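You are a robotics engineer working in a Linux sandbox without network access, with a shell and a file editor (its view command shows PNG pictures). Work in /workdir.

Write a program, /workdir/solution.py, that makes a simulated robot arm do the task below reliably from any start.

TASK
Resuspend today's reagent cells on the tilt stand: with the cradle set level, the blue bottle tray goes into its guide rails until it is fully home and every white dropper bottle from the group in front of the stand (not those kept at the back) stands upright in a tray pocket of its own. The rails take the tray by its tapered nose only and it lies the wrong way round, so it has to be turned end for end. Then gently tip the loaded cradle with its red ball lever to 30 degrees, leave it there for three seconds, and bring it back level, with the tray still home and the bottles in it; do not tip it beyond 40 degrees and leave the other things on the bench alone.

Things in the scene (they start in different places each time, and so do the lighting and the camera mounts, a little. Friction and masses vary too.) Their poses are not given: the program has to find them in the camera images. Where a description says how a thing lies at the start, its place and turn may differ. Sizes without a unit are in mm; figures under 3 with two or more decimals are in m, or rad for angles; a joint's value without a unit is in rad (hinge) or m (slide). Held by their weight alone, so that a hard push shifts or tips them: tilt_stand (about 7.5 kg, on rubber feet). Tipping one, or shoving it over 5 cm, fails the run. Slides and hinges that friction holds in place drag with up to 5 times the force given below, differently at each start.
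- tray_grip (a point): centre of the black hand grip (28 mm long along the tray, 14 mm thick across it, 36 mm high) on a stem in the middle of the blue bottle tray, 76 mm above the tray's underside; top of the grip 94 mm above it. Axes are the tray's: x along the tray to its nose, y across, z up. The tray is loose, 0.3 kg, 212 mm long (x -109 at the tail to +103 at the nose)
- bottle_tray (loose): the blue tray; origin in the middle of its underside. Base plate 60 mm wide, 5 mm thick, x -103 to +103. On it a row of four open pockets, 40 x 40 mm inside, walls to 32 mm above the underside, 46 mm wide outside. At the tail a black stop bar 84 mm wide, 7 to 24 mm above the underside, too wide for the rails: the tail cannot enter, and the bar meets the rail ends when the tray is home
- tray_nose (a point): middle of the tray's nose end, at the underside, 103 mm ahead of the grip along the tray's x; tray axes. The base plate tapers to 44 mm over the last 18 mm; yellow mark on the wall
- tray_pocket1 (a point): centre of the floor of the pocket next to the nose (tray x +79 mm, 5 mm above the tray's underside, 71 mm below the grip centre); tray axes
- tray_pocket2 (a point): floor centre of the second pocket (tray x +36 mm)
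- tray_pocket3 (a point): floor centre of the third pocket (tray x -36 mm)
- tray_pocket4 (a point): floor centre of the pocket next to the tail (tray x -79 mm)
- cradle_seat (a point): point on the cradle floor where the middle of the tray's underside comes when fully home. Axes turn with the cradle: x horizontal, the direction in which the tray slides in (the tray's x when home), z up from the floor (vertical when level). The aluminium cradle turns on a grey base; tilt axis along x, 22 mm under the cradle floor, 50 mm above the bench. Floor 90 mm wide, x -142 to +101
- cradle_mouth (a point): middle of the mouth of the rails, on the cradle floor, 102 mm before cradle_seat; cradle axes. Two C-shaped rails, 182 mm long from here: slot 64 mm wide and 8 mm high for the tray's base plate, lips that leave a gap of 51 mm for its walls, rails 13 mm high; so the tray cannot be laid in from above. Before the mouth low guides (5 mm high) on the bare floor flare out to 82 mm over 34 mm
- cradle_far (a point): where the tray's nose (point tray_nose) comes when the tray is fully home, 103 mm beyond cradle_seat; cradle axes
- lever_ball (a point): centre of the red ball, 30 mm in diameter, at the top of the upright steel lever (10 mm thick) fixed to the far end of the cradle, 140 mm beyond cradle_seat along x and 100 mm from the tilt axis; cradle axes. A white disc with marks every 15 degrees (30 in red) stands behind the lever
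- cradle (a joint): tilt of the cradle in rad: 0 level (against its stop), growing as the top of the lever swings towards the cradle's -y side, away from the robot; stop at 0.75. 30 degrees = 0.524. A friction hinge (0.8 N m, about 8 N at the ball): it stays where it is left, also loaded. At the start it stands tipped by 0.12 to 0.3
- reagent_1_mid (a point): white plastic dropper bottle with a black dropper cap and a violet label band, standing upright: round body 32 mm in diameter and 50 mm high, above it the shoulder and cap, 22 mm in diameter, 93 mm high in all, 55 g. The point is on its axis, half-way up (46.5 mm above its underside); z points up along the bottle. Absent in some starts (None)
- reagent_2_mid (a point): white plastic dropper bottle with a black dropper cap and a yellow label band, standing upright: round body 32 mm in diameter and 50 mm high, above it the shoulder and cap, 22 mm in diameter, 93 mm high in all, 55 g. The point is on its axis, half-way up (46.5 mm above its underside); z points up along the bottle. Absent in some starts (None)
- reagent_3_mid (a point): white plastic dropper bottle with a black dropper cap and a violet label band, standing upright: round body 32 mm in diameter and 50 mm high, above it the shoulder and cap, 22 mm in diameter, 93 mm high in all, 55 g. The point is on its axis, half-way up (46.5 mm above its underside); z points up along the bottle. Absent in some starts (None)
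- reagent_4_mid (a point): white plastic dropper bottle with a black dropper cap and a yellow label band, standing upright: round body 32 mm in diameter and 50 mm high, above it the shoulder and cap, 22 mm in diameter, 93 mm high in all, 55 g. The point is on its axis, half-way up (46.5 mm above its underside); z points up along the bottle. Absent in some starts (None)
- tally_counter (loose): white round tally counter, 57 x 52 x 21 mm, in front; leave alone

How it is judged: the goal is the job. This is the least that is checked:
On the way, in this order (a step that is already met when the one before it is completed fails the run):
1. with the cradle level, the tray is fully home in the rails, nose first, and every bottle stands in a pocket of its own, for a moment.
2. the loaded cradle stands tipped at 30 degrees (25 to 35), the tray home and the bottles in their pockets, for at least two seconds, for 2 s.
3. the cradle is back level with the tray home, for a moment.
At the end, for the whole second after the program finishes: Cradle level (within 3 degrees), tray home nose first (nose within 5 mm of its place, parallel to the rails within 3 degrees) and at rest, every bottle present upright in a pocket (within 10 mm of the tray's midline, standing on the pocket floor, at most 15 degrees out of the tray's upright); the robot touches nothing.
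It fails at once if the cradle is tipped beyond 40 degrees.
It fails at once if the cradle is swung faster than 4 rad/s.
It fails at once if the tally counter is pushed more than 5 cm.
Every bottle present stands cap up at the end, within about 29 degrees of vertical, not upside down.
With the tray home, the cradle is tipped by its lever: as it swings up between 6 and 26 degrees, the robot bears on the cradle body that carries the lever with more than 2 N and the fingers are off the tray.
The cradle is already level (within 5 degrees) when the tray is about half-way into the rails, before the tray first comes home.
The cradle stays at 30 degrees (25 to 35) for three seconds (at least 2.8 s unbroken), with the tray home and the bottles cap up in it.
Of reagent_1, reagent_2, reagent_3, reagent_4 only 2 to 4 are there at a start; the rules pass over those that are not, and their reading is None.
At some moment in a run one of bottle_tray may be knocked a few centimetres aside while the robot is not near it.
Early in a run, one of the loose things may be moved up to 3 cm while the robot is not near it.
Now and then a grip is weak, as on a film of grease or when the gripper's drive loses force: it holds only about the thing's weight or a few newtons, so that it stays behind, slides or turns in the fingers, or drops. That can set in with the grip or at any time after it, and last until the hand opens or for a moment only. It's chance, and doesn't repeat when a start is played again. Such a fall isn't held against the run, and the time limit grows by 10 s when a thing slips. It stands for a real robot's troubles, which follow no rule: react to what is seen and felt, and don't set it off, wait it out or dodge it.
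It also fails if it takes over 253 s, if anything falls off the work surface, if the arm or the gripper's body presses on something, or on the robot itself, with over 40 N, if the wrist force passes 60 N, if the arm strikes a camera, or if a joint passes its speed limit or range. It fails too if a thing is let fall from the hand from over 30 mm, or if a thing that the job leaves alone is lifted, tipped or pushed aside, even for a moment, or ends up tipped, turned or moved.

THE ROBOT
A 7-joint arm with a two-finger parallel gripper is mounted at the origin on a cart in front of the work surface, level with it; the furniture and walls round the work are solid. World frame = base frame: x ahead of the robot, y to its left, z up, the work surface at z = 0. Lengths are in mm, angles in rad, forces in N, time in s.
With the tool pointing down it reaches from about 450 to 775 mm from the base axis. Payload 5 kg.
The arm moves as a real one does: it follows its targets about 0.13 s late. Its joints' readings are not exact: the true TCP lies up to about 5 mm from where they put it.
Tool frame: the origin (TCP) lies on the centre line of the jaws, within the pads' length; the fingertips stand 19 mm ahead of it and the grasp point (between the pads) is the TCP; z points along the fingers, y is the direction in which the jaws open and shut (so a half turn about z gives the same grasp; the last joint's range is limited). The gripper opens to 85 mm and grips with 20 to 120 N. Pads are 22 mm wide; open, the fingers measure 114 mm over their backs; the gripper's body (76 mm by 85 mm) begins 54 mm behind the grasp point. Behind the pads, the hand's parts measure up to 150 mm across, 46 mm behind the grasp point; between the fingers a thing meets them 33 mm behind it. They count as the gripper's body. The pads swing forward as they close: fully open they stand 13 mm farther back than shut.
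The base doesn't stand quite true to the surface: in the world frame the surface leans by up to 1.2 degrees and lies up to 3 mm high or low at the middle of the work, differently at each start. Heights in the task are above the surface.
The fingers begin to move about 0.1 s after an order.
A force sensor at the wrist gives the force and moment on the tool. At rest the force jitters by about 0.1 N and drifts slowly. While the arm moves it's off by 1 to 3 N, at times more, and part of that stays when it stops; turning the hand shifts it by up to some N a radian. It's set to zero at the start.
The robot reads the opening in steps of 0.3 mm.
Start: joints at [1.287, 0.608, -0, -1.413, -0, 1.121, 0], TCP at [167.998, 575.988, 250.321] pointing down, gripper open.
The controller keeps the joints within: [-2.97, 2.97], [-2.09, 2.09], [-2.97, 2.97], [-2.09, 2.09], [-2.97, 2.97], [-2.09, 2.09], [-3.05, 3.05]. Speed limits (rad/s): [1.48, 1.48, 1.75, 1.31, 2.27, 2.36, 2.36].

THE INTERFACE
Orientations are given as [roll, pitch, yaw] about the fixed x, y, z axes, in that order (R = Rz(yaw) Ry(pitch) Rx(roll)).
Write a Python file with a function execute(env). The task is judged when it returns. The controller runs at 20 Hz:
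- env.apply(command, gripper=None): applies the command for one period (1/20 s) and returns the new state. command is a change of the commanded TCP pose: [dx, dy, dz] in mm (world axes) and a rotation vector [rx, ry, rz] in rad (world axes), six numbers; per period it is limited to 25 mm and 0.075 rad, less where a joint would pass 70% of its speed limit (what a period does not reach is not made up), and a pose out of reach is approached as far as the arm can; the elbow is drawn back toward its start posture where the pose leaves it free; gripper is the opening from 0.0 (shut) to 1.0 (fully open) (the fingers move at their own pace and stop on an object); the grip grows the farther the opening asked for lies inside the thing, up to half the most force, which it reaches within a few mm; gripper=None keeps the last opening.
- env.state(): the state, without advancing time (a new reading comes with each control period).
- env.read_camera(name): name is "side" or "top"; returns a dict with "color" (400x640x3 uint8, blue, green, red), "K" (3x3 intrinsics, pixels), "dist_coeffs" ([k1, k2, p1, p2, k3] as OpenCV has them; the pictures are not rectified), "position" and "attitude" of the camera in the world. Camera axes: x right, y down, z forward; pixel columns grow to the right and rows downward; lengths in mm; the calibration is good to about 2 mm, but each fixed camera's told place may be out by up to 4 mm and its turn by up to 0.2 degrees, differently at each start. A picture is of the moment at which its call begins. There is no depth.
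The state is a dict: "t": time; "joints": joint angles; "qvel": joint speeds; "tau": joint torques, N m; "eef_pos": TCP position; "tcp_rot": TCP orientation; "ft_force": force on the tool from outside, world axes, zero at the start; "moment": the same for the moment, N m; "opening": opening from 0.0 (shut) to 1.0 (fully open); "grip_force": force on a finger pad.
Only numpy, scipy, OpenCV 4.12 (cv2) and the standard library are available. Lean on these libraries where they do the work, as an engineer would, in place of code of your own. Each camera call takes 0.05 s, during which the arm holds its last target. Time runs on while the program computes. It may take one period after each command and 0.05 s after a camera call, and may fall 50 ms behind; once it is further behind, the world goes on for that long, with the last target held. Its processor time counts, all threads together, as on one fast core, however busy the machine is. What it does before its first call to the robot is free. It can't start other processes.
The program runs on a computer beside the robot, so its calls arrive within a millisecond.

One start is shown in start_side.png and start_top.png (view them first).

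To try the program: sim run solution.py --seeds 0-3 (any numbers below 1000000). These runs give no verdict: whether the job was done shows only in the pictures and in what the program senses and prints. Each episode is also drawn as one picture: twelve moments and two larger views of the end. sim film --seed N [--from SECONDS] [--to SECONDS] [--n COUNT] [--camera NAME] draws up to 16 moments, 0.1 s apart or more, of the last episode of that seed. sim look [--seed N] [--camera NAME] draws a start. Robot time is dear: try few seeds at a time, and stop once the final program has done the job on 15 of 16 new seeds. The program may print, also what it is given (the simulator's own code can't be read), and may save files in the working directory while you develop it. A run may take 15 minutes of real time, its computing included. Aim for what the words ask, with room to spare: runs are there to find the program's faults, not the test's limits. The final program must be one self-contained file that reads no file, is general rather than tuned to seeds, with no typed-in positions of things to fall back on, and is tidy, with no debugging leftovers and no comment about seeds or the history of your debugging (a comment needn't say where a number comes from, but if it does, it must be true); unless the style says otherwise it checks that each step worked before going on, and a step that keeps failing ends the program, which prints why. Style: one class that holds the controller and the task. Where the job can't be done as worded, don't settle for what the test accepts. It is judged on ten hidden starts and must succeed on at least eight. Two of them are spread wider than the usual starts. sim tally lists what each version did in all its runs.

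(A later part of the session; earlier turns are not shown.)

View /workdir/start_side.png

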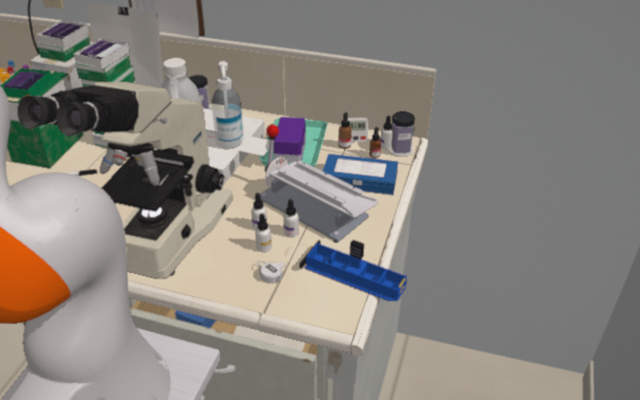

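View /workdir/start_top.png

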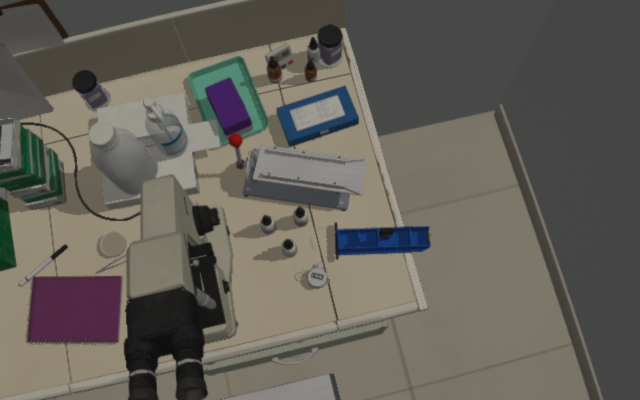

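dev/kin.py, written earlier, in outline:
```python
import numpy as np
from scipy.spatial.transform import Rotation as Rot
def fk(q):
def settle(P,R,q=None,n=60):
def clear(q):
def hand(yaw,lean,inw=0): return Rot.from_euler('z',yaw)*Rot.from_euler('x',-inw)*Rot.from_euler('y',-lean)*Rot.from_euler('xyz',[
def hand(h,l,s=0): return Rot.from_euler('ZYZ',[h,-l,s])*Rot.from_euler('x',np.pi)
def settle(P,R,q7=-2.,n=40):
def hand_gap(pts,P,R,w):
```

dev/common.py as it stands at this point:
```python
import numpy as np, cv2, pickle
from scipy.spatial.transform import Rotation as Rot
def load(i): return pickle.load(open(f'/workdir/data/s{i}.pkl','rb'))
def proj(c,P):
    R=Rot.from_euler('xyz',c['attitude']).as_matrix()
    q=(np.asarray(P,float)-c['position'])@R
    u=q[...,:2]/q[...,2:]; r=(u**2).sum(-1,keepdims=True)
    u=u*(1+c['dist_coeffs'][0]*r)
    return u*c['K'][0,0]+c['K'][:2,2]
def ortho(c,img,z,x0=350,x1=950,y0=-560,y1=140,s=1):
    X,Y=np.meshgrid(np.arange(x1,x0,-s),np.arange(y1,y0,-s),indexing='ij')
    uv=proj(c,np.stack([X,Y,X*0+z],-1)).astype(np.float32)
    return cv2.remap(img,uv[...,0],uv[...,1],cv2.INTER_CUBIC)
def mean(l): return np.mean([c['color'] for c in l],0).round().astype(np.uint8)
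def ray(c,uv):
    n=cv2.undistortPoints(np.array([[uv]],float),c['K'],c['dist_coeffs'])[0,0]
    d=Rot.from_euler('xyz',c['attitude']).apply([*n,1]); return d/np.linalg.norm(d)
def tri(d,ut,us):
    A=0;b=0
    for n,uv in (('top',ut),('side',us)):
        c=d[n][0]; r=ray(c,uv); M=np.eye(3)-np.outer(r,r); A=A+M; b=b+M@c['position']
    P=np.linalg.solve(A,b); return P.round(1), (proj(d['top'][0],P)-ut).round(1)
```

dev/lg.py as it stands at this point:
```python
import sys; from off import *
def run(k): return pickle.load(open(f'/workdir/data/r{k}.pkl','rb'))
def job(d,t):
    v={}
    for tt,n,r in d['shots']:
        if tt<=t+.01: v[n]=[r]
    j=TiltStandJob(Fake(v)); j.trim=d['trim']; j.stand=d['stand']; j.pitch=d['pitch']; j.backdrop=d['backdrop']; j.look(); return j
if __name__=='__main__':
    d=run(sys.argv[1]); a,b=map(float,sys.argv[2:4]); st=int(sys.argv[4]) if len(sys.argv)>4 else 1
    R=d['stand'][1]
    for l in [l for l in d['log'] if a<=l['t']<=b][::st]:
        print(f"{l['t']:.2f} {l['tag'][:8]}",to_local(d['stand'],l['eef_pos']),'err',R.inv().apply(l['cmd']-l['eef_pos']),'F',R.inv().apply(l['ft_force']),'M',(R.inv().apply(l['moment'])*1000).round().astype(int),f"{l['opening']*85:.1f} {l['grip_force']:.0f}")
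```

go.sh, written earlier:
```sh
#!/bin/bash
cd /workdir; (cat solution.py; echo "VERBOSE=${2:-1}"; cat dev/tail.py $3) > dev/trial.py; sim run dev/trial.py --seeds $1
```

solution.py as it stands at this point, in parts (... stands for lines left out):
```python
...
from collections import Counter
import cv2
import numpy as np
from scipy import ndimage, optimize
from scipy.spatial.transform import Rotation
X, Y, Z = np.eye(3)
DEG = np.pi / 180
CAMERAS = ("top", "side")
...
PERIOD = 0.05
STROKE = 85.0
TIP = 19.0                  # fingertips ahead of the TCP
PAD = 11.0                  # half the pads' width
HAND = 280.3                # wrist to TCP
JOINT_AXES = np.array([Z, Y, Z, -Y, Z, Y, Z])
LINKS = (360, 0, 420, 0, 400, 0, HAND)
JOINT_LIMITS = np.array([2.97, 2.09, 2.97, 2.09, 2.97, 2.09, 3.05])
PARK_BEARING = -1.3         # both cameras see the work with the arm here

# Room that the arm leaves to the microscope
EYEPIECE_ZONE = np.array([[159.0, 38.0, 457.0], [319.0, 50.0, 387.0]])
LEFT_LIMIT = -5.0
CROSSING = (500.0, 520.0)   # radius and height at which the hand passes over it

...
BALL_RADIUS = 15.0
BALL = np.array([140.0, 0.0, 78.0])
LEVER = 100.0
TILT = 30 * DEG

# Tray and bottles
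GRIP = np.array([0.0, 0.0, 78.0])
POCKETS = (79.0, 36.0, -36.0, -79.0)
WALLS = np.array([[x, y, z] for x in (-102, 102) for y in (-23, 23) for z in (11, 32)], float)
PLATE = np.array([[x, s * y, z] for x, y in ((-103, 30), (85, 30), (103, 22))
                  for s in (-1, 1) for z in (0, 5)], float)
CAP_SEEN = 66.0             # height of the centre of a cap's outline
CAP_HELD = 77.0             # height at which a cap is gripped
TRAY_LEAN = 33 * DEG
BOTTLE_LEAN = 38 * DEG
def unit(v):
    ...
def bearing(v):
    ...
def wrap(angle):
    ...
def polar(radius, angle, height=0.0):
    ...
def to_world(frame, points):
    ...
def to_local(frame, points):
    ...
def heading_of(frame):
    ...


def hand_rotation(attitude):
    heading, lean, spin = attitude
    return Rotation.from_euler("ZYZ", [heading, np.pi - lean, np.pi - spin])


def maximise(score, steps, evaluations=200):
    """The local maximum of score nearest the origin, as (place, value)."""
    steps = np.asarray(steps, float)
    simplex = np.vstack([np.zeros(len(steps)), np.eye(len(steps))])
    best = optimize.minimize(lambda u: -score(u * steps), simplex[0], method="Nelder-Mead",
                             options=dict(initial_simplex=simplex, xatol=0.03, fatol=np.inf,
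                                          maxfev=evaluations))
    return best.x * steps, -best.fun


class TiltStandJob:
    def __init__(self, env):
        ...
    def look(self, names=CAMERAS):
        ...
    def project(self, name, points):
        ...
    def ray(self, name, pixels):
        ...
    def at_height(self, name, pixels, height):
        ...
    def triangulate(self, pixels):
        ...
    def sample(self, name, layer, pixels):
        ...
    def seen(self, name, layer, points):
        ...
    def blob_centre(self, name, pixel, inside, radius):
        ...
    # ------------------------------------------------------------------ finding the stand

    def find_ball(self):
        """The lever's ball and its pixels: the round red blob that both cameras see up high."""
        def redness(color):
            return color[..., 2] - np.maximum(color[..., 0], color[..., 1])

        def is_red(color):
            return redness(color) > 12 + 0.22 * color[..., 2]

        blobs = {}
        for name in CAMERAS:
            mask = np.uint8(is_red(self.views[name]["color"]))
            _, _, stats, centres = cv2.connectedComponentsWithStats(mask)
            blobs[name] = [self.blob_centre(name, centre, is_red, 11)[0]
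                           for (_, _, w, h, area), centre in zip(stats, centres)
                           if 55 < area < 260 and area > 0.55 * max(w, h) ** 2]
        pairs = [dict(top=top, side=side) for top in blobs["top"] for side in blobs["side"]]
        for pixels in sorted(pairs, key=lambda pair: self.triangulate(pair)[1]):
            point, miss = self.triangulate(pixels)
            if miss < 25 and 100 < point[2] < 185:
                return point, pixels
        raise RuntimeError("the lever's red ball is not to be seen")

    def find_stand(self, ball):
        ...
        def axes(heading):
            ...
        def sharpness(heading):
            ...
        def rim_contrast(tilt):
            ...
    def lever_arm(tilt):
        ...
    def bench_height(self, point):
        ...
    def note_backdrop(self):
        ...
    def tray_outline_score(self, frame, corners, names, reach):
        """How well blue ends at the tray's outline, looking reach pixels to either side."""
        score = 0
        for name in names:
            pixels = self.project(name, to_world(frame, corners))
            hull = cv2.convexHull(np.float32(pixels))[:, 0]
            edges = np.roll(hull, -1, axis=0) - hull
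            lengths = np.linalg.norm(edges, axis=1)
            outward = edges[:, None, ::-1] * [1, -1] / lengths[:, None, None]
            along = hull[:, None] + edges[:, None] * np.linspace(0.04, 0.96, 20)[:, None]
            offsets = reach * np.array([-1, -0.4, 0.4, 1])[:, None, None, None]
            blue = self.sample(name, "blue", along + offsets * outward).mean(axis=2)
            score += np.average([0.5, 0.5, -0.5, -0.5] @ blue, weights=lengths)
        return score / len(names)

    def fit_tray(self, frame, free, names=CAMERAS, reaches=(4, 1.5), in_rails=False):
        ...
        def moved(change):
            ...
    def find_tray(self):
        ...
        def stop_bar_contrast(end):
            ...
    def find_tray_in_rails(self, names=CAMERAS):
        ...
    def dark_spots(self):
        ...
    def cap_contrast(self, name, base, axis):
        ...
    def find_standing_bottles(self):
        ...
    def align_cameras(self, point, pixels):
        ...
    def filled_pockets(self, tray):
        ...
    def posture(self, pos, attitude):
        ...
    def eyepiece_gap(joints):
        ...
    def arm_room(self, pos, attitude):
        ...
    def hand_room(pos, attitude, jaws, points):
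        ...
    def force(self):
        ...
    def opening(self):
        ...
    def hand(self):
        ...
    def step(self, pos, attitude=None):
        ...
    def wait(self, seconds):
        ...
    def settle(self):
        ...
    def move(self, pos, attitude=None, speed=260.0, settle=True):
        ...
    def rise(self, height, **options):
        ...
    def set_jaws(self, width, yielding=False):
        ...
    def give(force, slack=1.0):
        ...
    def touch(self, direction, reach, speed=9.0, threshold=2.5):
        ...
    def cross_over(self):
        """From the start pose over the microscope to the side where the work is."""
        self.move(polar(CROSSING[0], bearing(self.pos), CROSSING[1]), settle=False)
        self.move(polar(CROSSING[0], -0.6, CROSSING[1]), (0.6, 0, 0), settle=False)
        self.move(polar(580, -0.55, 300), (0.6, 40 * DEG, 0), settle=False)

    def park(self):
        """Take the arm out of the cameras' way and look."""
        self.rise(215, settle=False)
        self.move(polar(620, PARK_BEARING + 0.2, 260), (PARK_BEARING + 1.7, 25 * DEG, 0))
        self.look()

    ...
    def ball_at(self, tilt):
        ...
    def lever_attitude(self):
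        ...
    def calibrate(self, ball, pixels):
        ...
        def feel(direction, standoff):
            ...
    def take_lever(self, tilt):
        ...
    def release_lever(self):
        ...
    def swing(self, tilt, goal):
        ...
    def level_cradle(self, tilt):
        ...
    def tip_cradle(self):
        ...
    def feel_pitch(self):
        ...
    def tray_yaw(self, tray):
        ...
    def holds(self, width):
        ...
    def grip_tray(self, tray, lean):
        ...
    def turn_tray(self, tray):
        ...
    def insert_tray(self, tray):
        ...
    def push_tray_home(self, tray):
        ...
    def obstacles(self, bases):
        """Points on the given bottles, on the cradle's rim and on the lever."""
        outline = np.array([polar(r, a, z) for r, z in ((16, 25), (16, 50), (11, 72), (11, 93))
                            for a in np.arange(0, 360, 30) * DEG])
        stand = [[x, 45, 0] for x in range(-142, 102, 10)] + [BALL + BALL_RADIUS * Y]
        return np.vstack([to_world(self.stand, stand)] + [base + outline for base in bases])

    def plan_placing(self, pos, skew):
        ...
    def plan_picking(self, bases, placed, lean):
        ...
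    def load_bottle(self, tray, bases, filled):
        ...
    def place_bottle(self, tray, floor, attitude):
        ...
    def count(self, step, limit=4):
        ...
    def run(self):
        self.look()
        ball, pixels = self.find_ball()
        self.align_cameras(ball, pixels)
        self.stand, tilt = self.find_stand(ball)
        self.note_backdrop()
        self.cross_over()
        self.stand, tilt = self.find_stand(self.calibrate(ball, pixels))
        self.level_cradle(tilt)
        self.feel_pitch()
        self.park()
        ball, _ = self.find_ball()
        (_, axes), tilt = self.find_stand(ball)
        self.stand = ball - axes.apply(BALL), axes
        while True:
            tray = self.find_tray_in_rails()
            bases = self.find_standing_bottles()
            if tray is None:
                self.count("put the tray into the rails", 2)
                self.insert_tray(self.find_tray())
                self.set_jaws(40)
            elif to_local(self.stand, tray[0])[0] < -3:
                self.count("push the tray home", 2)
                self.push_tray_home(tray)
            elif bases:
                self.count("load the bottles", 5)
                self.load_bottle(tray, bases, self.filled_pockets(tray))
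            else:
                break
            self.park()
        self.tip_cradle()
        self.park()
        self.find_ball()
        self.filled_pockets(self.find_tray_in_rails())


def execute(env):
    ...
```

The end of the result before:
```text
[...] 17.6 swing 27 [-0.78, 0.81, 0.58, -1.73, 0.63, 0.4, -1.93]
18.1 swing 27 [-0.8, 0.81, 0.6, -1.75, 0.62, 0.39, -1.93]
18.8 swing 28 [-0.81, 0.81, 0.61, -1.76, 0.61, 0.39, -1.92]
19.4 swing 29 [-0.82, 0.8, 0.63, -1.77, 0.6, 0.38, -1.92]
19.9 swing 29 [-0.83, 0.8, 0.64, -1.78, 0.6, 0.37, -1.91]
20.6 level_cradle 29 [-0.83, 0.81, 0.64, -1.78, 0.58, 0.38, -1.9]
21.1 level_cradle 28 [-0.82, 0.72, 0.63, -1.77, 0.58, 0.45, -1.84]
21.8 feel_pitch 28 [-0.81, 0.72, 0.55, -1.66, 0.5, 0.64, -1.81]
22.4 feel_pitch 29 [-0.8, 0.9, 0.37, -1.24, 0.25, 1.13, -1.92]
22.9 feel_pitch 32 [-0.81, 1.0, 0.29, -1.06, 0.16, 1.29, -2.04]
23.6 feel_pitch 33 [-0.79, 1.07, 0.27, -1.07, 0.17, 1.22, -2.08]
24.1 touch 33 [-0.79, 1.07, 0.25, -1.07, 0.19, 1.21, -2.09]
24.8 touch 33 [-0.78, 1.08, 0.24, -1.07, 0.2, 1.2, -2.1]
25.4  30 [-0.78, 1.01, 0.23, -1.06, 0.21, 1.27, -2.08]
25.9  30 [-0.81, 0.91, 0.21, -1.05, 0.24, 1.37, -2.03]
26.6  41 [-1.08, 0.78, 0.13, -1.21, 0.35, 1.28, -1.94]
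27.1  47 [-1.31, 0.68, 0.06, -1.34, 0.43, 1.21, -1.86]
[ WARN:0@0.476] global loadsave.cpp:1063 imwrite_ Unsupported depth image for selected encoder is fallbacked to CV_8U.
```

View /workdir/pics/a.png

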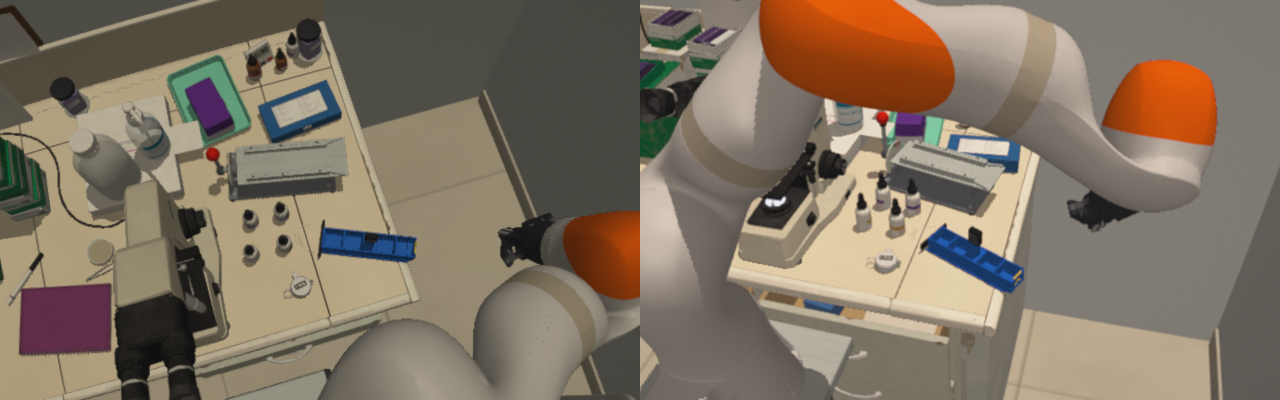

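```bash
cd /workdir/dev; cat > v13.py <<'E'
from kin import *; from common import *
import itertools
cams=[(load(i)['top'][0]['position'],load(i)['side'][0]['position']) for i in range(12)]
T=[np.array([[300,-430,20],[330,-220,60],[340,-60,60],[400,-460,20]]),np.array([[700,-60,165],[670,-130,170],[640,-300,170],[300,-440,20],[400,-470,30],[560,-400,100],[400,-40,0],[420,-40,90]])]
res=[]
for r,b,z,l in itertools.product((500,560,620),(-1.,-1.1,-1.2,-1.3),(260,320,380),(0,10,20)):
    P=np.array([r*np.cos(b),r*np.sin(b),z]); q=settle(P,hand(b+1.5,np.radians(l))); O=fk(q)[3]
    S=np.vstack([np.linspace(O[1],O[3],10),np.linspace(O[3],O[5],10),np.linspace(O[5],P,8)]); R=np.r_[[80]*8,100,105,105,100,[75]*6,90,90,90,70,[55]*6]
    m=[]
    for k in (0,1):
        g=1e9
        for c in cams:
            d=T[k]-c[k]; d=d/np.linalg.norm(d,axis=1)[:,None]
            g=min(g,(np.linalg.norm(np.cross((S-c[k])[:,None],d),axis=2)-R[:,None]).min())
        m.append(round(g))
    res.append((min(m),m,r,b,z,l,q[:3].round(2).tolist()))
for x in sorted(res,reverse=True)[:25]: print(x)
print([x for x in res if x[2:6]==(620,-1.1,260,20)])
E
python3 v13.py
```

```text
(21, [61, 21], 560, -1.3, 380, 10, [-1.44, 0.41, 0.07])
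(21, [29, 21], 560, -1.3, 380, 0, [-1.3, 0.41, -0.0])
(20, [20, 25], 620, -1.2, 380, 10, [-1.33, 0.56, 0.08])
(18, [23, 18], 620, -1.1, 380, 20, [-1.36, 0.58, 0.17])
(16, [16, 26], 620, -1.3, 380, 0, [-1.3, 0.56, -0.0])
(14, [45, 14], 620, -1.3, 380, 10, [-1.43, 0.56, 0.08])
(13, [34, 13], 560, -1.2, 320, 10, [-1.34, 0.46, 0.08])
(12, [63, 12], 560, -1.2, 380, 20, [-1.48, 0.43, 0.15])
(12, [30, 12], 560, -1.2, 380, 10, [-1.34, 0.41, 0.07])
(12, [14, 12], 620, -1.3, 320, 0, [-1.3, 0.59, -0.0])
(9, [19, 9], 620, -1.2, 320, 10, [-1.33, 0.59, 0.09])
(7, [48, 7], 620, -1.2, 380, 20, [-1.46, 0.58, 0.17])
(6, [30, 6], 560, -1.1, 380, 20, [-1.38, 0.43, 0.15])
(1, [22, 1], 620, -1.1, 320, 20, [-1.36, 0.61, 0.17])
(0, [2, 0], 560, -1.1, 260, 10, [-1.25, 0.52, 0.08])
(-2, [45, -2], 620, -1.3, 320, 10, [-1.43, 0.59, 0.09])
(-2, [31, -2], 560, -1.3, 320, 0, [-1.3, 0.45, -0.0])
(-3, [35, -3], 560, -1.1, 320, 20, [-1.38, 0.48, 0.16])
(-3, [-1, -3], 560, -1.1, 320, 10, [-1.24, 0.46, 0.08])
(-3, [-3, 15], 620, -1.0, 320, 20, [-1.26, 0.61, 0.17])
(-3, [-3, 11], 560, -1.2, 320, 0, [-1.2, 0.45, -0.0])
(-4, [85, -4], 560, -1.3, 380, 20, [-1.58, 0.43, 0.15])
(-4, [-4, 37], 620, -1.1, 380, 10, [-1.23, 0.56, 0.08])
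(-4, [-4, 11], 560, -1.0, 380, 20, [-1.28, 0.43, 0.15])
(-4, [-4, 6], 560, -1.1, 380, 10, [-1.24, 0.41, 0.07])
[(-20, [23, -20], 620, -1.1, 260, 20, [-1.36, 0.67, 0.17])]
```

```bash
cd /workdir; cat > dev/ed.py <<'E'
s=open('/workdir/solution.py').read()
def rep(a,b):
    global s
    assert s.count(a)==1,(s.count(a),a); s=s.replace(a,b)
def cut(a,b,new):
    global s
    i=s.index(a); j=s.index(b,i) if b else len(s); s=s[:i]+new+s[j:]
def save(): open('/workdir/solution.py','w').write(s)
E
cd dev; python3 - <<'E'
from ed import *
rep("PARK_BEARING = -1.3         # both cameras see the work with the arm here","PARK = (590.0, -1.2, 410.0)     # radius, bearing and height: out of both cameras' way")
rep("self.move(polar(620, PARK_BEARING + 0.2, 260), (PARK_BEARING + 1.7, 25 * DEG, 0))","self.move(polar(*PARK), (PARK[1] + 90 * DEG, 12 * DEG, 0))")
rep("self.move(polar(580, -0.55, 300), (0.6, 40 * DEG, 0), settle=False)","""self.move(polar(600, -0.45, 250), (0.45, 50 * DEG, 0), settle=False)
        self.wait(1.0)""")
cut("        def redness(color)","        blobs = {}",'''        def is_red(color):
            blue, green, red = cv2.split(color)
            return (0.78 * red - np.maximum(blue, green) > 12) & (green - blue < 0.5 * (red - green))

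''')
save()
E
./go.sh 1
```

```text
seed 1: ran (53.5 s, 0.45 s of it while the program computed)
  peaks (forces smoothed over 0.04 s; joint_speed as a share of its limit): {'wrist_N': 23.17, 'joint_speed': 0.7}
  printed:
    id 36806 mingap (np.float64(14.2), 8.0, 'calibrate') {'put the tray into the rails': 3}
    0.0-0.0 find_ball -> ([647.5 -65.2 144. ], {})
    0.0-0.0 find_stand -> (F([ 603.1 -199.    67.3] [78.4  0.   0. ] loc), 0.165)
    6.8-6.8 lever_attitude -> (0.688, 0.733, 0.262)
    8.8-10.6 touch -> [637.4 -56.9 141.7] | Fmax 5 open 57.9 grip 0 loc[146.   -4.9  74.3]
    12.0-13.6 touch -> [629.2 -81.1 171.1] | Fmax 9 open -0.0 grip 0 loc[120.7  -1.8 103.8]
    14.5-15.8 touch -> [655.7 -48.9 170.3] | Fmax 8 open 0.0 grip 0 loc[157.6 -21.2 102.9]
    6.8-16.1 calibrate -> [648.7 -63.4 149. ] | Fmax 9 open 0.0 grip 0
    16.1-16.1 find_stand -> (F([ 605.3 -197.4   72.2] [78.3  0.   0. ] loc[ 1.9 -1.8  4.9]), 0.155)
    16.1-16.1 lever_attitude -> (0.690, 0.733, 0.262)
    16.1-18.1 take_lever -> None | Fmax 9 open 28.7 grip 11
    18.1-21.1 swing -> -0.024 | Fmax 23 open 28.7 grip 12
    16.1-22.2 level_cradle -> None | Fmax 23 open 39.9 grip 0
    24.6-25.9 touch -> [ 580.4 -318.    94.3] | Fmax 10 open 0.0 grip 0 loc[-123.1   -0.    22.1]
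    22.2-25.9 feel_pitch -> None | Fmax 10 open 0.0 grip 0
    28.6-28.6 find_ball -> ([634.3 -60.5 150.5], {})
    28.6-28.6 find_stand -> (F([ 604.7 -197.4   72.7] [78.4  0.   0. ] loc[-0.1  0.6  0.5]), 0.015)
    28.6-28.6 find_tray_in_rails -> None
    28.6-28.6 find_standing_bottles -> ([ 505.6 -164.     0.7], [ 434.4 -150.6    0.7], [434.7 -75.7   0.6], [509.6 -94.2   0.6])
    28.6-28.6 find_tray -> F([ 382.9 -331.7    3.3] [-113.9   -1.6    0. ] loc[-176.   191.9  -69.5])
    28.6-35.5 grip_tray -> True | Fmax 3 open 13.3 grip 62
    40.5-42.6 touch -> [ 383.8 -329.6   81.9] | Fmax 10 open 13.3 grip 62 loc[-173.9  191.4    9.1]
    35.5-44.8 turn_tray -> None | Fmax 10 open 34.0 grip 0
    28.6-44.8 insert_tray -> None | Fmax 10 open 34.0 grip 0
    47.5-47.5 find_tray_in_rails -> None
    47.5-47.5 find_standing_bottles -> ([ 434.4 -150.6    0.7], [ 505.6 -164.     0.7], [434.7 -75.7   0.6], [509.6 -94.2   0.6])
    47.5-47.5 find_tray -> F([ 351.2 -365.1    5. ] [62.4  2.7 -0. ] loc[-215.1  216.1  -67.9])
    47.5-49.6 grip_tray -> False | Fmax 3 open 50.0 grip 0
    47.5-49.6 insert_tray -> None | Fmax 3 open 50.0 grip 0
    52.0-52.0 find_tray_in_rails -> None
    52.0-52.0 find_standing_bottles -> ([ 505.6 -164.     0.7], [434.7 -75.7   0.6], [ 434.4 -150.6    0.7], [509.6 -94.2   0.6])
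    STOPPED could not put the tray into the rails in 2 tries
seed 1 drawn, picture: /workdir/pics/film_17_1.png
1 run
```

```bash
cd /workdir/dev; python3 lg.py 36806 34.5 47.5 4; sim film --seed 1 --from 35 --to 50 --n 16 --camera side
```

```text
34.51 grip_tra [-174.   191.4   39. ] err [  0.1   0.1 -11.6] F [1.8 0.6 0.3] M [ -3  -1 -33] 50.0 0
34.71 grip_tra [-173.9  191.4   20.1] err [ 0.   0.  -8.9] F [ 0.5  1.1 -0.9] M [  1  -2 -25] 50.0 0
34.91 grip_tra [-173.9  191.5    9.6] err [-0.  -0.1 -1.1] F [ 1.3  0.8 -0.4] M [  3  -2 -26] 50.0 0
35.11 grip_tra [-173.9  191.4    8.5] err [ 0. -0. -0.] F [1.3 1.2 0.2] M [  7   1 -24] 44.0 0
35.31 grip_tra [-173.9  191.3    8.5] err [ 0.   0.1 -0. ] F [ 0.4 -1.5  1.1] M [-443  176  -23] 14.5 1
35.51 grip_tra [-173.9  191.4    8.5] err [-0. -0.  0.] F [1.1 1.2 0.3] M [ 82   6 -21] 13.3 62
35.71 turn_tra [-173.8  191.6   12.4] err [-0.1 -0.2 10.2] F [ 0.9  1.1 -4.1] M [ 18  27 -30] 13.3 62
35.91 turn_tra [-173.8  191.5   35.2] err [-0.1 -0.1 19.9] F [ 1.5  1.4 -3.5] M [ 18  11 -37] 13.3 62
36.11 turn_tra [-174.   191.3   70.1] err [-0.   0.1 21.3] F [ 0.2  1.3 -3.6] M [ 22  15 -26] 13.3 62
36.31 turn_tra [-174.   191.3  102.7] err [ 0.   0.1 13.9] F [ 1.1  0.7 -3. ] M [ 17  12 -31] 13.3 62
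36.51 turn_tra [-174.   191.3  118.7] err [0.  0.1 1.8] F [ 1.1  1.  -3. ] M [  3   1 -18] 13.3 62
36.71 turn_tra [-173.9  191.5  120.3] err [-0.1 -0.1  0.2] F [ 1.2  0.9 -3. ] M [ 15  15 -25] 13.3 62
36.91 turn_tra [-174.   191.5  120.4] err [-0.1 -0.1  0.1] F [ 0.6  1.2 -3. ] M [ 19  10 -21] 13.3 62
37.11 turn_tra [-174.   191.5  120.3] err [-0.1 -0.1  0.1] F [ 1.7  1.1 -3.9] M [ 14  11 -27] 13.3 62
37.31 turn_tra [-173.9  191.5  120.3] err [-0.1 -0.1  0.1] F [ 1.6  1.2 -3.8] M [  8  18 -30] 13.3 62
37.51 turn_tra [-173.9  191.5  120.3] err [-0.1 -0.1  0.1] F [ 1.2  0.6 -2.7] M [ 18  22 -16] 13.3 62
37.71 turn_tra [-173.9  191.5  120.3] err [-0.1 -0.1  0.1] F [ 1.   1.7 -3.4] M [-1 17 -5] 13.3 62
37.91 turn_tra [-173.9  191.5  120.3] err [-0.1 -0.1  0.1] F [ 0.8  1.2 -3.1] M [ 4 21 -2] 13.3 62
38.11 turn_tra [-173.9  191.5  120.3] err [-0.1 -0.1  0.1] F [ 0.2  2.1 -3.8] M [ 0 10 -2] 13.3 62
38.31 turn_tra [-174.   191.5  120.3] err [-0.  -0.1  0.1] F [-0.3  1.3 -3.7] M [ 21  21 -12] 13.3 62
38.51 turn_tra [-174.   191.5  120.3] err [-0.1 -0.1  0.1] F [-0.   0.4 -3.6] M [-2 22  4] 13.3 62
38.71 turn_tra [-174.   191.5  120.3] err [-0.  -0.1  0.1] F [ 0.   0.9 -3. ] M [1 8 8] 13.3 62
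38.91 turn_tra [-174.   191.5  120.4] err [-0.  -0.1  0.1] F [-0.1  0.6 -3.6] M [ 0 23  0] 13.3 62
39.11 turn_tra [-174.   191.5  120.4] err [-0.  -0.1  0.1] F [ 0.5  0.2 -3.4] M [  5  17 -10] 13.3 62
39.31 turn_tra [-174.   191.5  120.4] err [-0.  -0.1  0.1] F [ 0.3  0.7 -3.3] M [ 7 23 10] 13.3 62
39.51 turn_tra [-174.   191.5  120.4] err [-0.  -0.1  0.1] F [ 0.  -0.  -3.3] M [ 0 -6  4] 13.3 62
39.71 turn_tra [-174.   191.4  118.4] err [ 0.   0.  -8.5] F [ 0.3  0.5 -1.8] M [ 7  9 23] 13.3 62
39.91 turn_tra [-174.1  191.3   96.2] err [  0.1   0.1 -20.8] F [-0.6 -0.8 -2.7] M [ -1  10 -10] 13.3 62
40.11 turn_tra [-174.   191.3   60.4] err [  0.    0.1 -19.3] F [ 0.4  1.  -4.8] M [-10   7  10] 13.3 62
40.31 turn_tra [-173.8  191.6   34.9] err [-0.1 -0.2 -4.4] F [ 0.4 -0.3 -5.2] M [15  6 -8] 13.3 62
40.51 touch [-173.9  191.5   30.6] err [-0.1 -0.1 -0.7] F [ 0.4  0.  -3.2] M [0 3 5] 13.3 62
40.71 touch [-173.9  191.5   28.8] err [-0.  -0.1 -1.3] F [ 0.2  0.1 -3.4] M [ 0  8 -5] 13.3 62
40.91 touch [-173.9  191.5   26.4] err [-0.1 -0.1 -1.3] F [ 0.5 -0.2 -2.8] M [-5 15  2] 13.3 62
41.11 touch [-173.9  191.5   24. ] err [-0.  -0.1 -1.3] F [ 0.1 -0.  -3.2] M [-7  1 -5] 13.3 62
41.31 touch [-173.9  191.5   21.6] err [-0.  -0.1 -1.3] F [ 0.4 -0.3 -3.1] M [ 6 -5 16] 13.3 62
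41.51 touch [-173.9  191.5   19.2] err [-0.1 -0.1 -1.3] F [ 0.2  0.2 -3. ] M [-1  4  3] 13.3 62
41.71 touch [-173.9  191.5   16.8] err [-0.  -0.1 -1.3] F [ 0.2  0.3 -3.3] M [-2  6 -5] 13.3 62
41.91 touch [-173.9  191.5   14.4] err [-0.  -0.1 -1.3] F [ 0.1  0.3 -3.1] M [ 6  1 12] 13.3 62
42.11 touch [-173.9  191.5   12. ] err [-0.  -0.1 -1.3] F [ 0.   0.1 -3. ] M [-1  2 -2] 13.3 62
42.31 touch [-173.9  191.5    9.6] err [-0.  -0.1 -1.3] F [ 0.5 -0.6 -1.9] M [ -22 -104   12] 13.3 62
42.51 touch [-173.9  191.4    9. ] err [ 0.  -0.   0.4] F [ 0.1  0.1 -2. ] M [ 82 174  17] 13.3 62
42.71 turn_tra [-173.8  191.5    9.3] err [-0.  -0.1  0.1] F [ 0.3  0.2 -3.5] M [5 5 0] 13.3 62
42.91 turn_tra [-173.9  191.4    9.4] err [-0.  0.  0.] F [ 0.   0.2 -0.2] M [ 0 16 12] 34.0 0
43.11 turn_tra [-173.8  191.4    9.4] err [-0. -0. -0.] F [ 0.6  0.5 -0.3] M [4 0 9] 34.0 0
43.31 turn_tra [-173.3  191.6    8.7] err [-0.6 -0.2  0.3] F [ 1.3 -0.1  0.3] M [-9 60  0] 34.0 0
43.51 turn_tra [-173.4  192.4    7.2] err [-0.5 -1.   1.4] F [0.2 0.8 0.8] M [ 54 328  10] 34.0 0
43.71 turn_tra [-174.   192.2    7.3] err [ 0.1 -0.8  1.2] F [-2.1  0.5 -0.8] M [119 596   0] 34.0 0
43.91 turn_tra [-173.9  191.8    7.9] err [-0.  -0.4  0.6] F [-0.4 -0.3 -0. ] M [111 549   2] 34.0 0
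44.11 turn_tra [-173.8  191.7    8.1] err [-0.2 -0.4  0.6] F [ 0.4 -0.1  0.6] M [111 538  10] 34.0 0
44.31 turn_tra [-173.9  191.6    8.2] err [-0.  -0.2  0.3] F [-0.   0.  -0.8] M [121 587  24] 34.0 0
44.51 turn_tra [-173.9  191.5    8.3] err [-0.  -0.1  0.2] F [ 0.1  0.1 -0.4] M [107 581  17] 34.0 0
44.71 turn_tra [-173.9  191.5    8.4] err [ 0.  -0.   0.1] F [-0.3  0.1 -1.2] M [135 622  13] 34.0 0
44.96  [-173.9  191.4    8.5] err [-0. -0.  0.] F [-0.2 -0.1 -0.7] M [126 610  16] 39.3 0
45.16  [-173.9  191.4    8.5] err [-0.  0. -0.] F [-0.3 -0.  -0.5] M [126 603   8] 39.9 0
45.36  [-173.8  191.5   11.5] err [-0.1 -0.1 12.8] F [ 0.5 -0.2 -2.4] M [138 668  16] 39.9 0
45.56  [-174.   191.4   44.3] err [ 0.  0. 31.] F [-0.6 -0.5 -1.1] M [137 631   7] 39.9 0
45.76  [-174.3  191.1   97.6] err [ 0.3  0.3 28.8] F [-0.9 -0.3  0.3] M [133 585  13] 39.9 0
45.96  [-174.3  191.2  135.6] err [-0.8  0.4  7.4] F [ 0.  -0.2  1.4] M [119 539   3] 39.9 0
46.16  [-182.5  193.   148.2] err [-14.8   3.2  11.5] F [ 0.8 -0.7 -1. ] M [123 553   1] 39.9 0
46.36  [-214.3  200.5  172.3] err [-26.7   8.1  20.4] F [ 1.3 -0.3 -2.2] M [162 524   9] 39.9 0
46.56  [-263.3  216.5  209. ] err [-32.4  13.8  25.2] F [0.2 1.  0.4] M [218 443   2] 39.9 0
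46.76  [-318.7  241.4  251.3] err [-31.6  18.2  25.3] F [-1.7 -0.1 -0.5] M [242 342  13] 39.9 0
46.96  [-369.7  271.8  291.6] err [-25.1  18.1  20.8] F [0.9 2.6 1.4] M [233 255   0] 39.9 0
47.16  [-406.8  299.1  322.1] err [-13.7  11.5  11.8] F [-0.5  1.3  0.2] M [237 209   6] 39.9 0
47.36  [-422.5  312.3  335.6] err [-1.5  1.4  1.4] F [-0.9  1.4  0.9] M [228 171  -4] 39.9 0
picture: /workdir/dev/pics/part_0_1.png
```

```bash
cd /workdir/dev; python3 - <<'E'
from lg import *
d=run(36806); T=[]
for t in (28.7,44.9,47.6,49.7):
    j=job(d,t)
    if t in (28.7,47.6): tray=j.find_tray(); f=tray
    else:
        if t==44.9: tray=(tray[0],Rotation.from_rotvec((heading_of(tray)+np.pi)*Z))
        f,sc=j.fit_tray(tray,(0,1,5),['side']); print(f[0],sc)
    T.append(draw(j,[rect(f,-102,102,23,32),rect(f,-14,14,7,94)],(450,-280,40),115,2.1))
cv2.imwrite('/workdir/pics/a.png',np.hstack(T))
E
```

View /workdir/pics/a.png

```text
[ 387.2 -319.8    3.3] 0.49438740207779847
[ 355.6 -359.5    4.6] 0.5642088105695708
```

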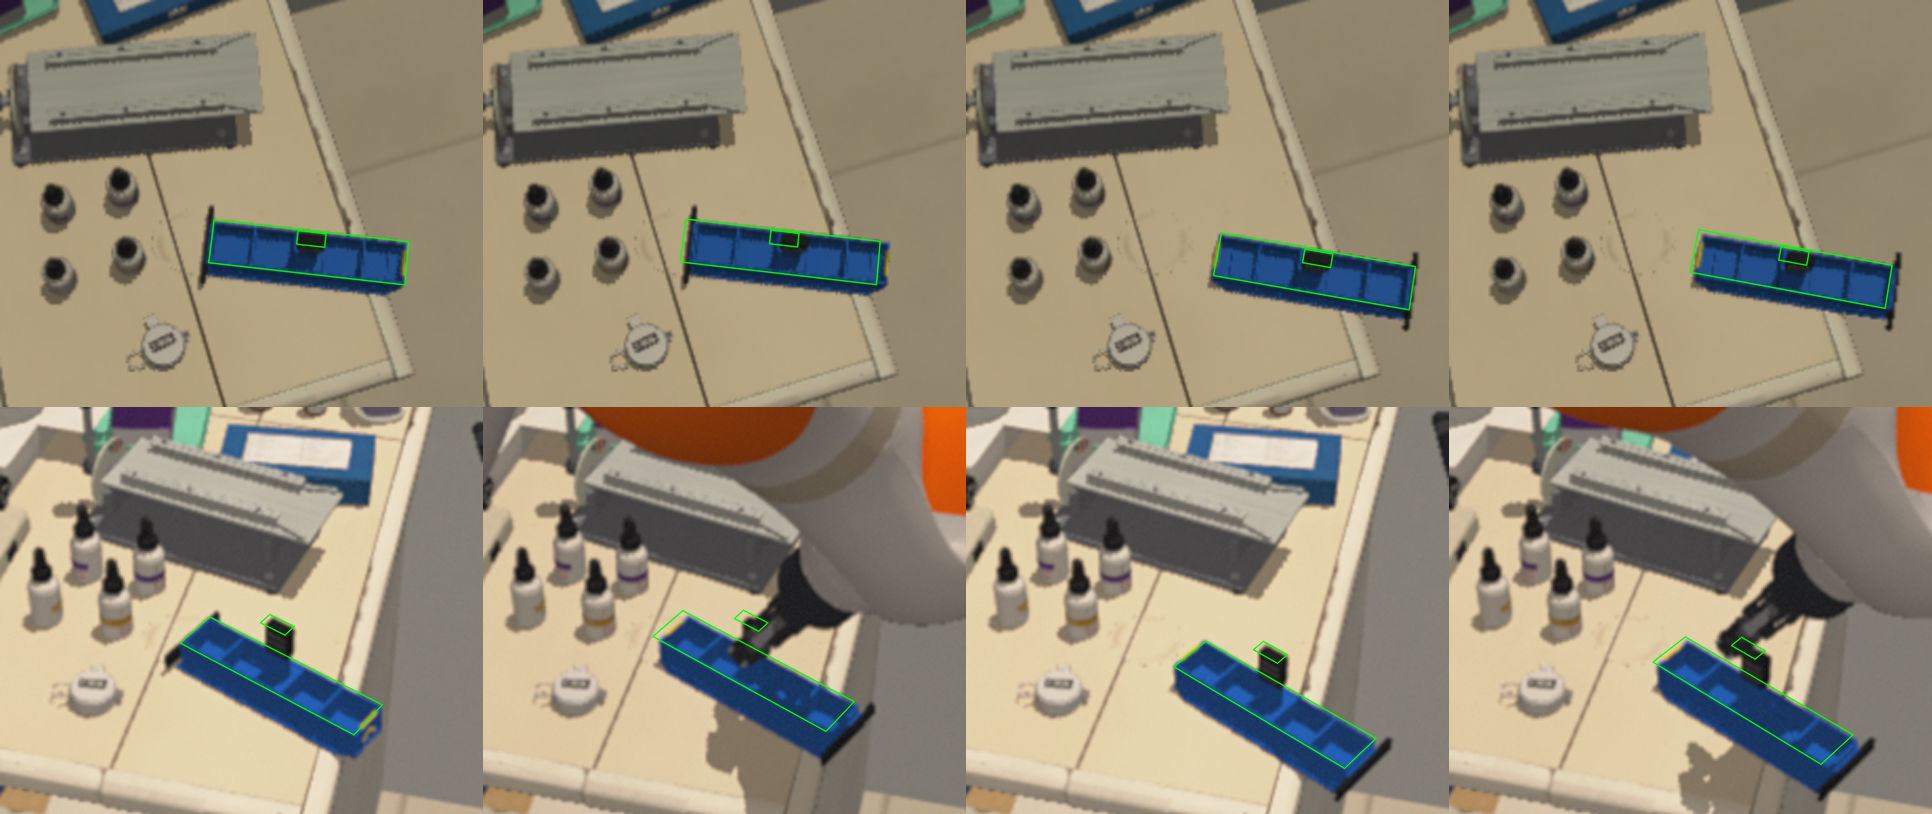

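```bash
cd /workdir/dev; python3 - <<'E'
from ed import *
rep("WALLS = np.array([[x, y, z] for x in (-102, 102) for y in (-23, 23) for z in (11, 32)], float)",
"""WALLS = np.array([[x, y, z] for x, z in ((-102, 11), (-102, 32), (102, 11), (100, 32))
                  for y in (-23, 23)], float)
BEFORE_BAR = np.array([[x, y, 24] for x in (-103, 200) for y in (-150, 150)], float)""")
rep("""            hull = cv2.convexHull(np.float32(pixels))[:, 0]
""","""            if to_local(frame, self.views[name]["position"])[0] < -109:
                unhidden = self.project(name, to_world(frame, BEFORE_BAR))
                pixels = cv2.intersectConvexConvex(outline(pixels), outline(unhidden))[1]
            hull = outline(pixels)
""")
rep("def maximise(","""def outline(pixels):
    return cv2.convexHull(np.float32(pixels))[:, 0]


def maximise(""")
rep("outline = np.array([polar(r, a, z)","surface = np.array([polar(r, a, z)")
rep("base + outline for","base + surface for")
rep('into the rails", 2)','into the rails", 3)')
save()
E
python3 - <<'E'
from lg import *
def cmp(j):
    tray=j.find_tray(); o=[]
    for n in CAMERAS:
        f,sc=j.fit_tray(tray,(0,1,5),[n]); o+=[to_local(tray,f[0]),round(sc,2)]
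    print(tray[0],tray[1].as_euler('ZYX',True),*o)
d=run(36806)
for t in (28.7,47.6): cmp(job(d,t))
for i in range(12):
    j=TiltStandJob(Fake(load(i))); j.look(); ball,px=j.find_ball(); j.align_cameras(ball,px); j.stand,tilt=j.find_stand(ball); j.note_backdrop(); cmp(j)
E
./go.sh 1
```

```text
[ 382.7 -331.9    3.5] [-113.7   -1.3    0. ] [-4.3 -0.6  0. ] 0.69 [ 0.1  1.4 -0. ] 0.73
[ 351.3 -365.9    4.3] [63.5  0.3  0. ] [ 1.   0.6 -0. ] 0.74 [-0.7 -0.8  0. ] 0.7
[ 375.5 -314.7   -6.8] [-103.3    0.8    0. ] [-1.9 -0.3 -0. ] 0.81 [ 1.   0.5 -0. ] 0.73
[ 380.1 -334.1    0.2] [-113.8   -1.4    0. ] [-4.3 -0.5  0. ] 0.7 [-0.   1.4 -0. ] 0.72
[ 397.9 -314.6    0.8] [-124.7   -0.3    0. ] [-1.3 -0.6  0. ] 0.74 [ 0.5  1.3 -0. ] 0.7
[ 371.4 -335.4   -6. ] [-121.6   -0.6    0. ] [-1.  -0.3  0. ] 0.79 [0.4 1.1 0. ] 0.69
[ 397.  -352.     7.1] [-110.9   -1.8    0. ] [-4.1 -0.3  0. ] 0.79 [0.7 0.6 0. ] 0.68
[ 363.3 -347.     2.1] [-118.8   -0.2   -0. ] [-3.8 -0.6  0. ] 0.8 [0.9 0.8 0. ] 0.76
[ 398.2 -304.8    7.3] [-111.2   -0.3    0. ] [-0.7 -0.1 -0. ] 0.73 [ 0.4  0.5 -0. ] 0.74
[ 405.1 -309.1   -2.3] [-101.2    1.2    0. ] [-2.8 -0.3 -0. ] 0.81 [0.8 0.6 0. ] 0.77
[ 409.7 -338.3   -1. ] [-114.8   -0.8    0. ] [-1.9 -0.3  0. ] 0.79 [ 0.4  1.5 -0. ] 0.62
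[ 387.6 -321.4   -7.8] [-115.4   -1.1    0. ] [-2.5 -0.6  0. ] 0.78 [0.9 1.  0. ] 0.66
[ 413.  -316.8    3.8] [-95.8   1.1  -0. ] [-1.8 -0.1 -0. ] 0.68 [ 1.1  1.2 -0. ] 0.47
[ 364.2 -307.6   10.7] [-122.6   -1.8    0. ] [-1.1 -0.4 -0. ] 0.75 [ 0.5  1.1 -0. ] 0.64
seed 1: ran (110.26 s, 0.56 s of it while the program computed)
  peaks (forces smoothed over 0.04 s; joint_speed as a share of its limit): {'wrist_N': 23.17, 'joint_speed': 0.7}
  printed:
    id 36806 mingap (np.float64(14.2), 8.0, 'calibrate') {'put the tray into the rails': 1, 'push the tray home': 3, 'load the bottles': 3}
    0.0-0.0 find_ball -> ([647.5 -65.2 144. ], {})
    0.0-0.0 find_stand -> (F([ 603.1 -199.    67.3] [78.4  0.   0. ] loc), 0.165)
    6.8-6.8 lever_attitude -> (0.688, 0.733, 0.262)
    8.8-10.6 touch -> [637.4 -56.9 141.7] | Fmax 5 open 57.9 grip 0 loc[146.   -4.9  74.3]
    12.0-13.6 touch -> [629.2 -81.1 171.1] | Fmax 9 open -0.0 grip 0 loc[120.7  -1.8 103.8]
    14.5-15.8 touch -> [655.7 -48.9 170.3] | Fmax 8 open 0.0 grip 0 loc[157.6 -21.2 102.9]
    6.8-16.1 calibrate -> [648.7 -63.4 149. ] | Fmax 9 open 0.0 grip 0
    16.1-16.1 find_stand -> (F([ 605.3 -197.4   72.2] [78.3  0.   0. ] loc[ 1.9 -1.8  4.9]), 0.155)
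    16.1-16.1 lever_attitude -> (0.690, 0.733, 0.262)
    16.1-18.1 take_lever -> None | Fmax 9 open 28.7 grip 11
    18.1-21.1 swing -> -0.024 | Fmax 23 open 28.7 grip 12
    16.1-22.2 level_cradle -> None | Fmax 23 open 39.9 grip 0
    24.6-25.9 touch -> [ 580.4 -318.    94.3] | Fmax 10 open 0.0 grip 0 loc[-123.1   -0.    22.1]
    22.2-25.9 feel_pitch -> None | Fmax 10 open 0.0 grip 0
    28.6-28.6 find_ball -> ([634.3 -60.5 150.5], {})
    28.6-28.6 find_stand -> (F([ 604.7 -197.4   72.7] [78.4  0.   0. ] loc[-0.1  0.6  0.5]), 0.015)
    28.6-28.6 find_tray_in_rails -> None
    28.6-28.6 find_standing_bottles -> ([ 505.6 -164.     0.7], [ 434.4 -150.6    0.7], [434.7 -75.7   0.6], [509.6 -94.2   0.6])
    28.6-28.6 find_tray -> F([ 382.7 -331.9    3.5] [-113.7   -1.3    0. ] loc[-176.2  192.   -69.3])
    28.6-35.4 grip_tray -> True | Fmax 3 open 13.3 grip 63
    40.4-42.5 touch -> [ 383.4 -330.2   82.1] | Fmax 12 open 13.3 grip 62 loc[-174.5  191.6    9.3]
    35.4-45.1 turn_tray -> F([ 382.4 -329.1    3.5] [66.3  0.   0. ] loc[-173.5  192.8  -69.3]) | Fmax 14 open 13.3 grip 60
    48.1-49.4 touch -> [ 564.2 -402.1  151.9] | Fmax 4 open 13.3 grip 59 loc[-208.7    0.    79. ]
    28.6-54.3 insert_tray -> None | Fmax 14 open 13.3 grip 58
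    57.4-57.4 find_tray_in_rails -> F([ 588.1 -269.3   74.3] [78.7  0.   0. ] loc[-73.7   3.3   1.6])
    57.4-57.4 find_standing_bottles -> ([ 505.6 -164.     0.7], [ 434.4 -150.6    0.7], [434.7 -75.7   0.6], [509.6 -94.2   0.6])
    60.3-63.6 touch -> None | Fmax 2 open 0.0 grip 0
    63.6-65.0 touch -> [ 581.1 -320.2  101.3] | Fmax 16 open -0.0 grip 2 loc[-125.    -0.    28.5]
    57.4-65.2 push_tray_home -> None | Fmax 16 open 0.0 grip 0
    67.9-67.9 find_tray_in_rails -> F([ 602.9 -199.8   73.6] [78.4  0.  -0. ] loc[-2.7  2.8  0.9])
    67.9-67.9 find_standing_bottles -> ([ 505.6 -164.     0.7], [434.7 -75.7   0.6], [ 434.4 -150.6    0.7], [509.6 -94.2   0.6])
    67.9-67.9 filled_pockets -> ()
    67.9-67.9 plan_placing -> (1.054, 0.628, 0)
    67.9-67.9 plan_picking -> ([ 434.4 -150.6    0.7], (1.150, 0.628, 0))
    74.4-75.6 touch -> [ 618.7 -122.4  178. ] | Fmax 12 open 20.7 grip 59 loc[ 76.2   2.8 105.4]
    67.9-76.0 load_bottle -> None | Fmax 12 open 36.1 grip 0
    78.9-78.9 find_tray_in_rails -> F([ 602.9 -200.1   73.5] [78.3  0.  -0. ] loc[-3.   2.7  0.8])
    78.9-78.9 find_standing_bottles -> ([ 505.6 -164.     0.7], [434.6 -75.7   0.6], [509.6 -94.2   0.6])
    78.9-78.9 filled_pockets -> ()
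    78.9-78.9 plan_placing -> (1.369, 0.593, 0)
    78.9-78.9 plan_picking -> ([ 505.6 -164.     0.7], (1.170, 0.593, 0))
    85.1-86.2 touch -> [ 610.2 -164.8  178.8] | Fmax 5 open 20.7 grip 59 loc[ 33.    2.6 106.2]
    78.9-86.6 load_bottle -> None | Fmax 5 open 36.1 grip 0
    89.4-89.4 find_tray_in_rails -> F([ 602.6 -200.3   73.9] [78.5  0.   0. ] loc[-3.2  2.9  1.2])
    89.4-89.4 find_standing_bottles -> ([434.6 -75.6   0.6], [509.6 -94.2   0.6])
    92.4-94.5 touch -> [ 581.1 -320.5  101.3] | Fmax 12 open -0.0 grip 1 loc[-125.3   -0.    28.6]
    89.4-94.7 push_tray_home -> None | Fmax 12 open 0.0 grip 0
    97.4-97.4 find_tray_in_rails -> F([ 602.8 -200.1   73.7] [78.4  0.  -0. ] loc[-2.9  2.8  1.1])
    97.4-97.4 find_standing_bottles -> ([434.6 -75.7   0.6], [509.6 -94.2   0.6])
    97.4-97.4 filled_pockets -> ()
    97.4-97.4 plan_placing -> (1.369, 0.593, 0)
    97.4-97.4 plan_picking -> ([434.6 -75.7   0.6], (1.311, 0.593, 0))
    104.6-105.8 touch -> [ 595.6 -235.2  178.4] | Fmax 8 open 20.7 grip 59 loc[-38.9   2.8 105.7]
    97.4-106.2 load_bottle -> None | Fmax 8 open 36.1 grip 0
    108.7-108.7 find_tray_in_rails -> F([ 602.8 -200.5   73.5] [78.4  0.   0. ] loc[-3.4  2.8  0.8])
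    108.7-108.7 find_standing_bottles -> ([509.6 -94.2   0.6])
    STOPPED could not push the tray home in 2 tries
seed 1 drawn, picture: /workdir/pics/film_18_1.png
1 run
```

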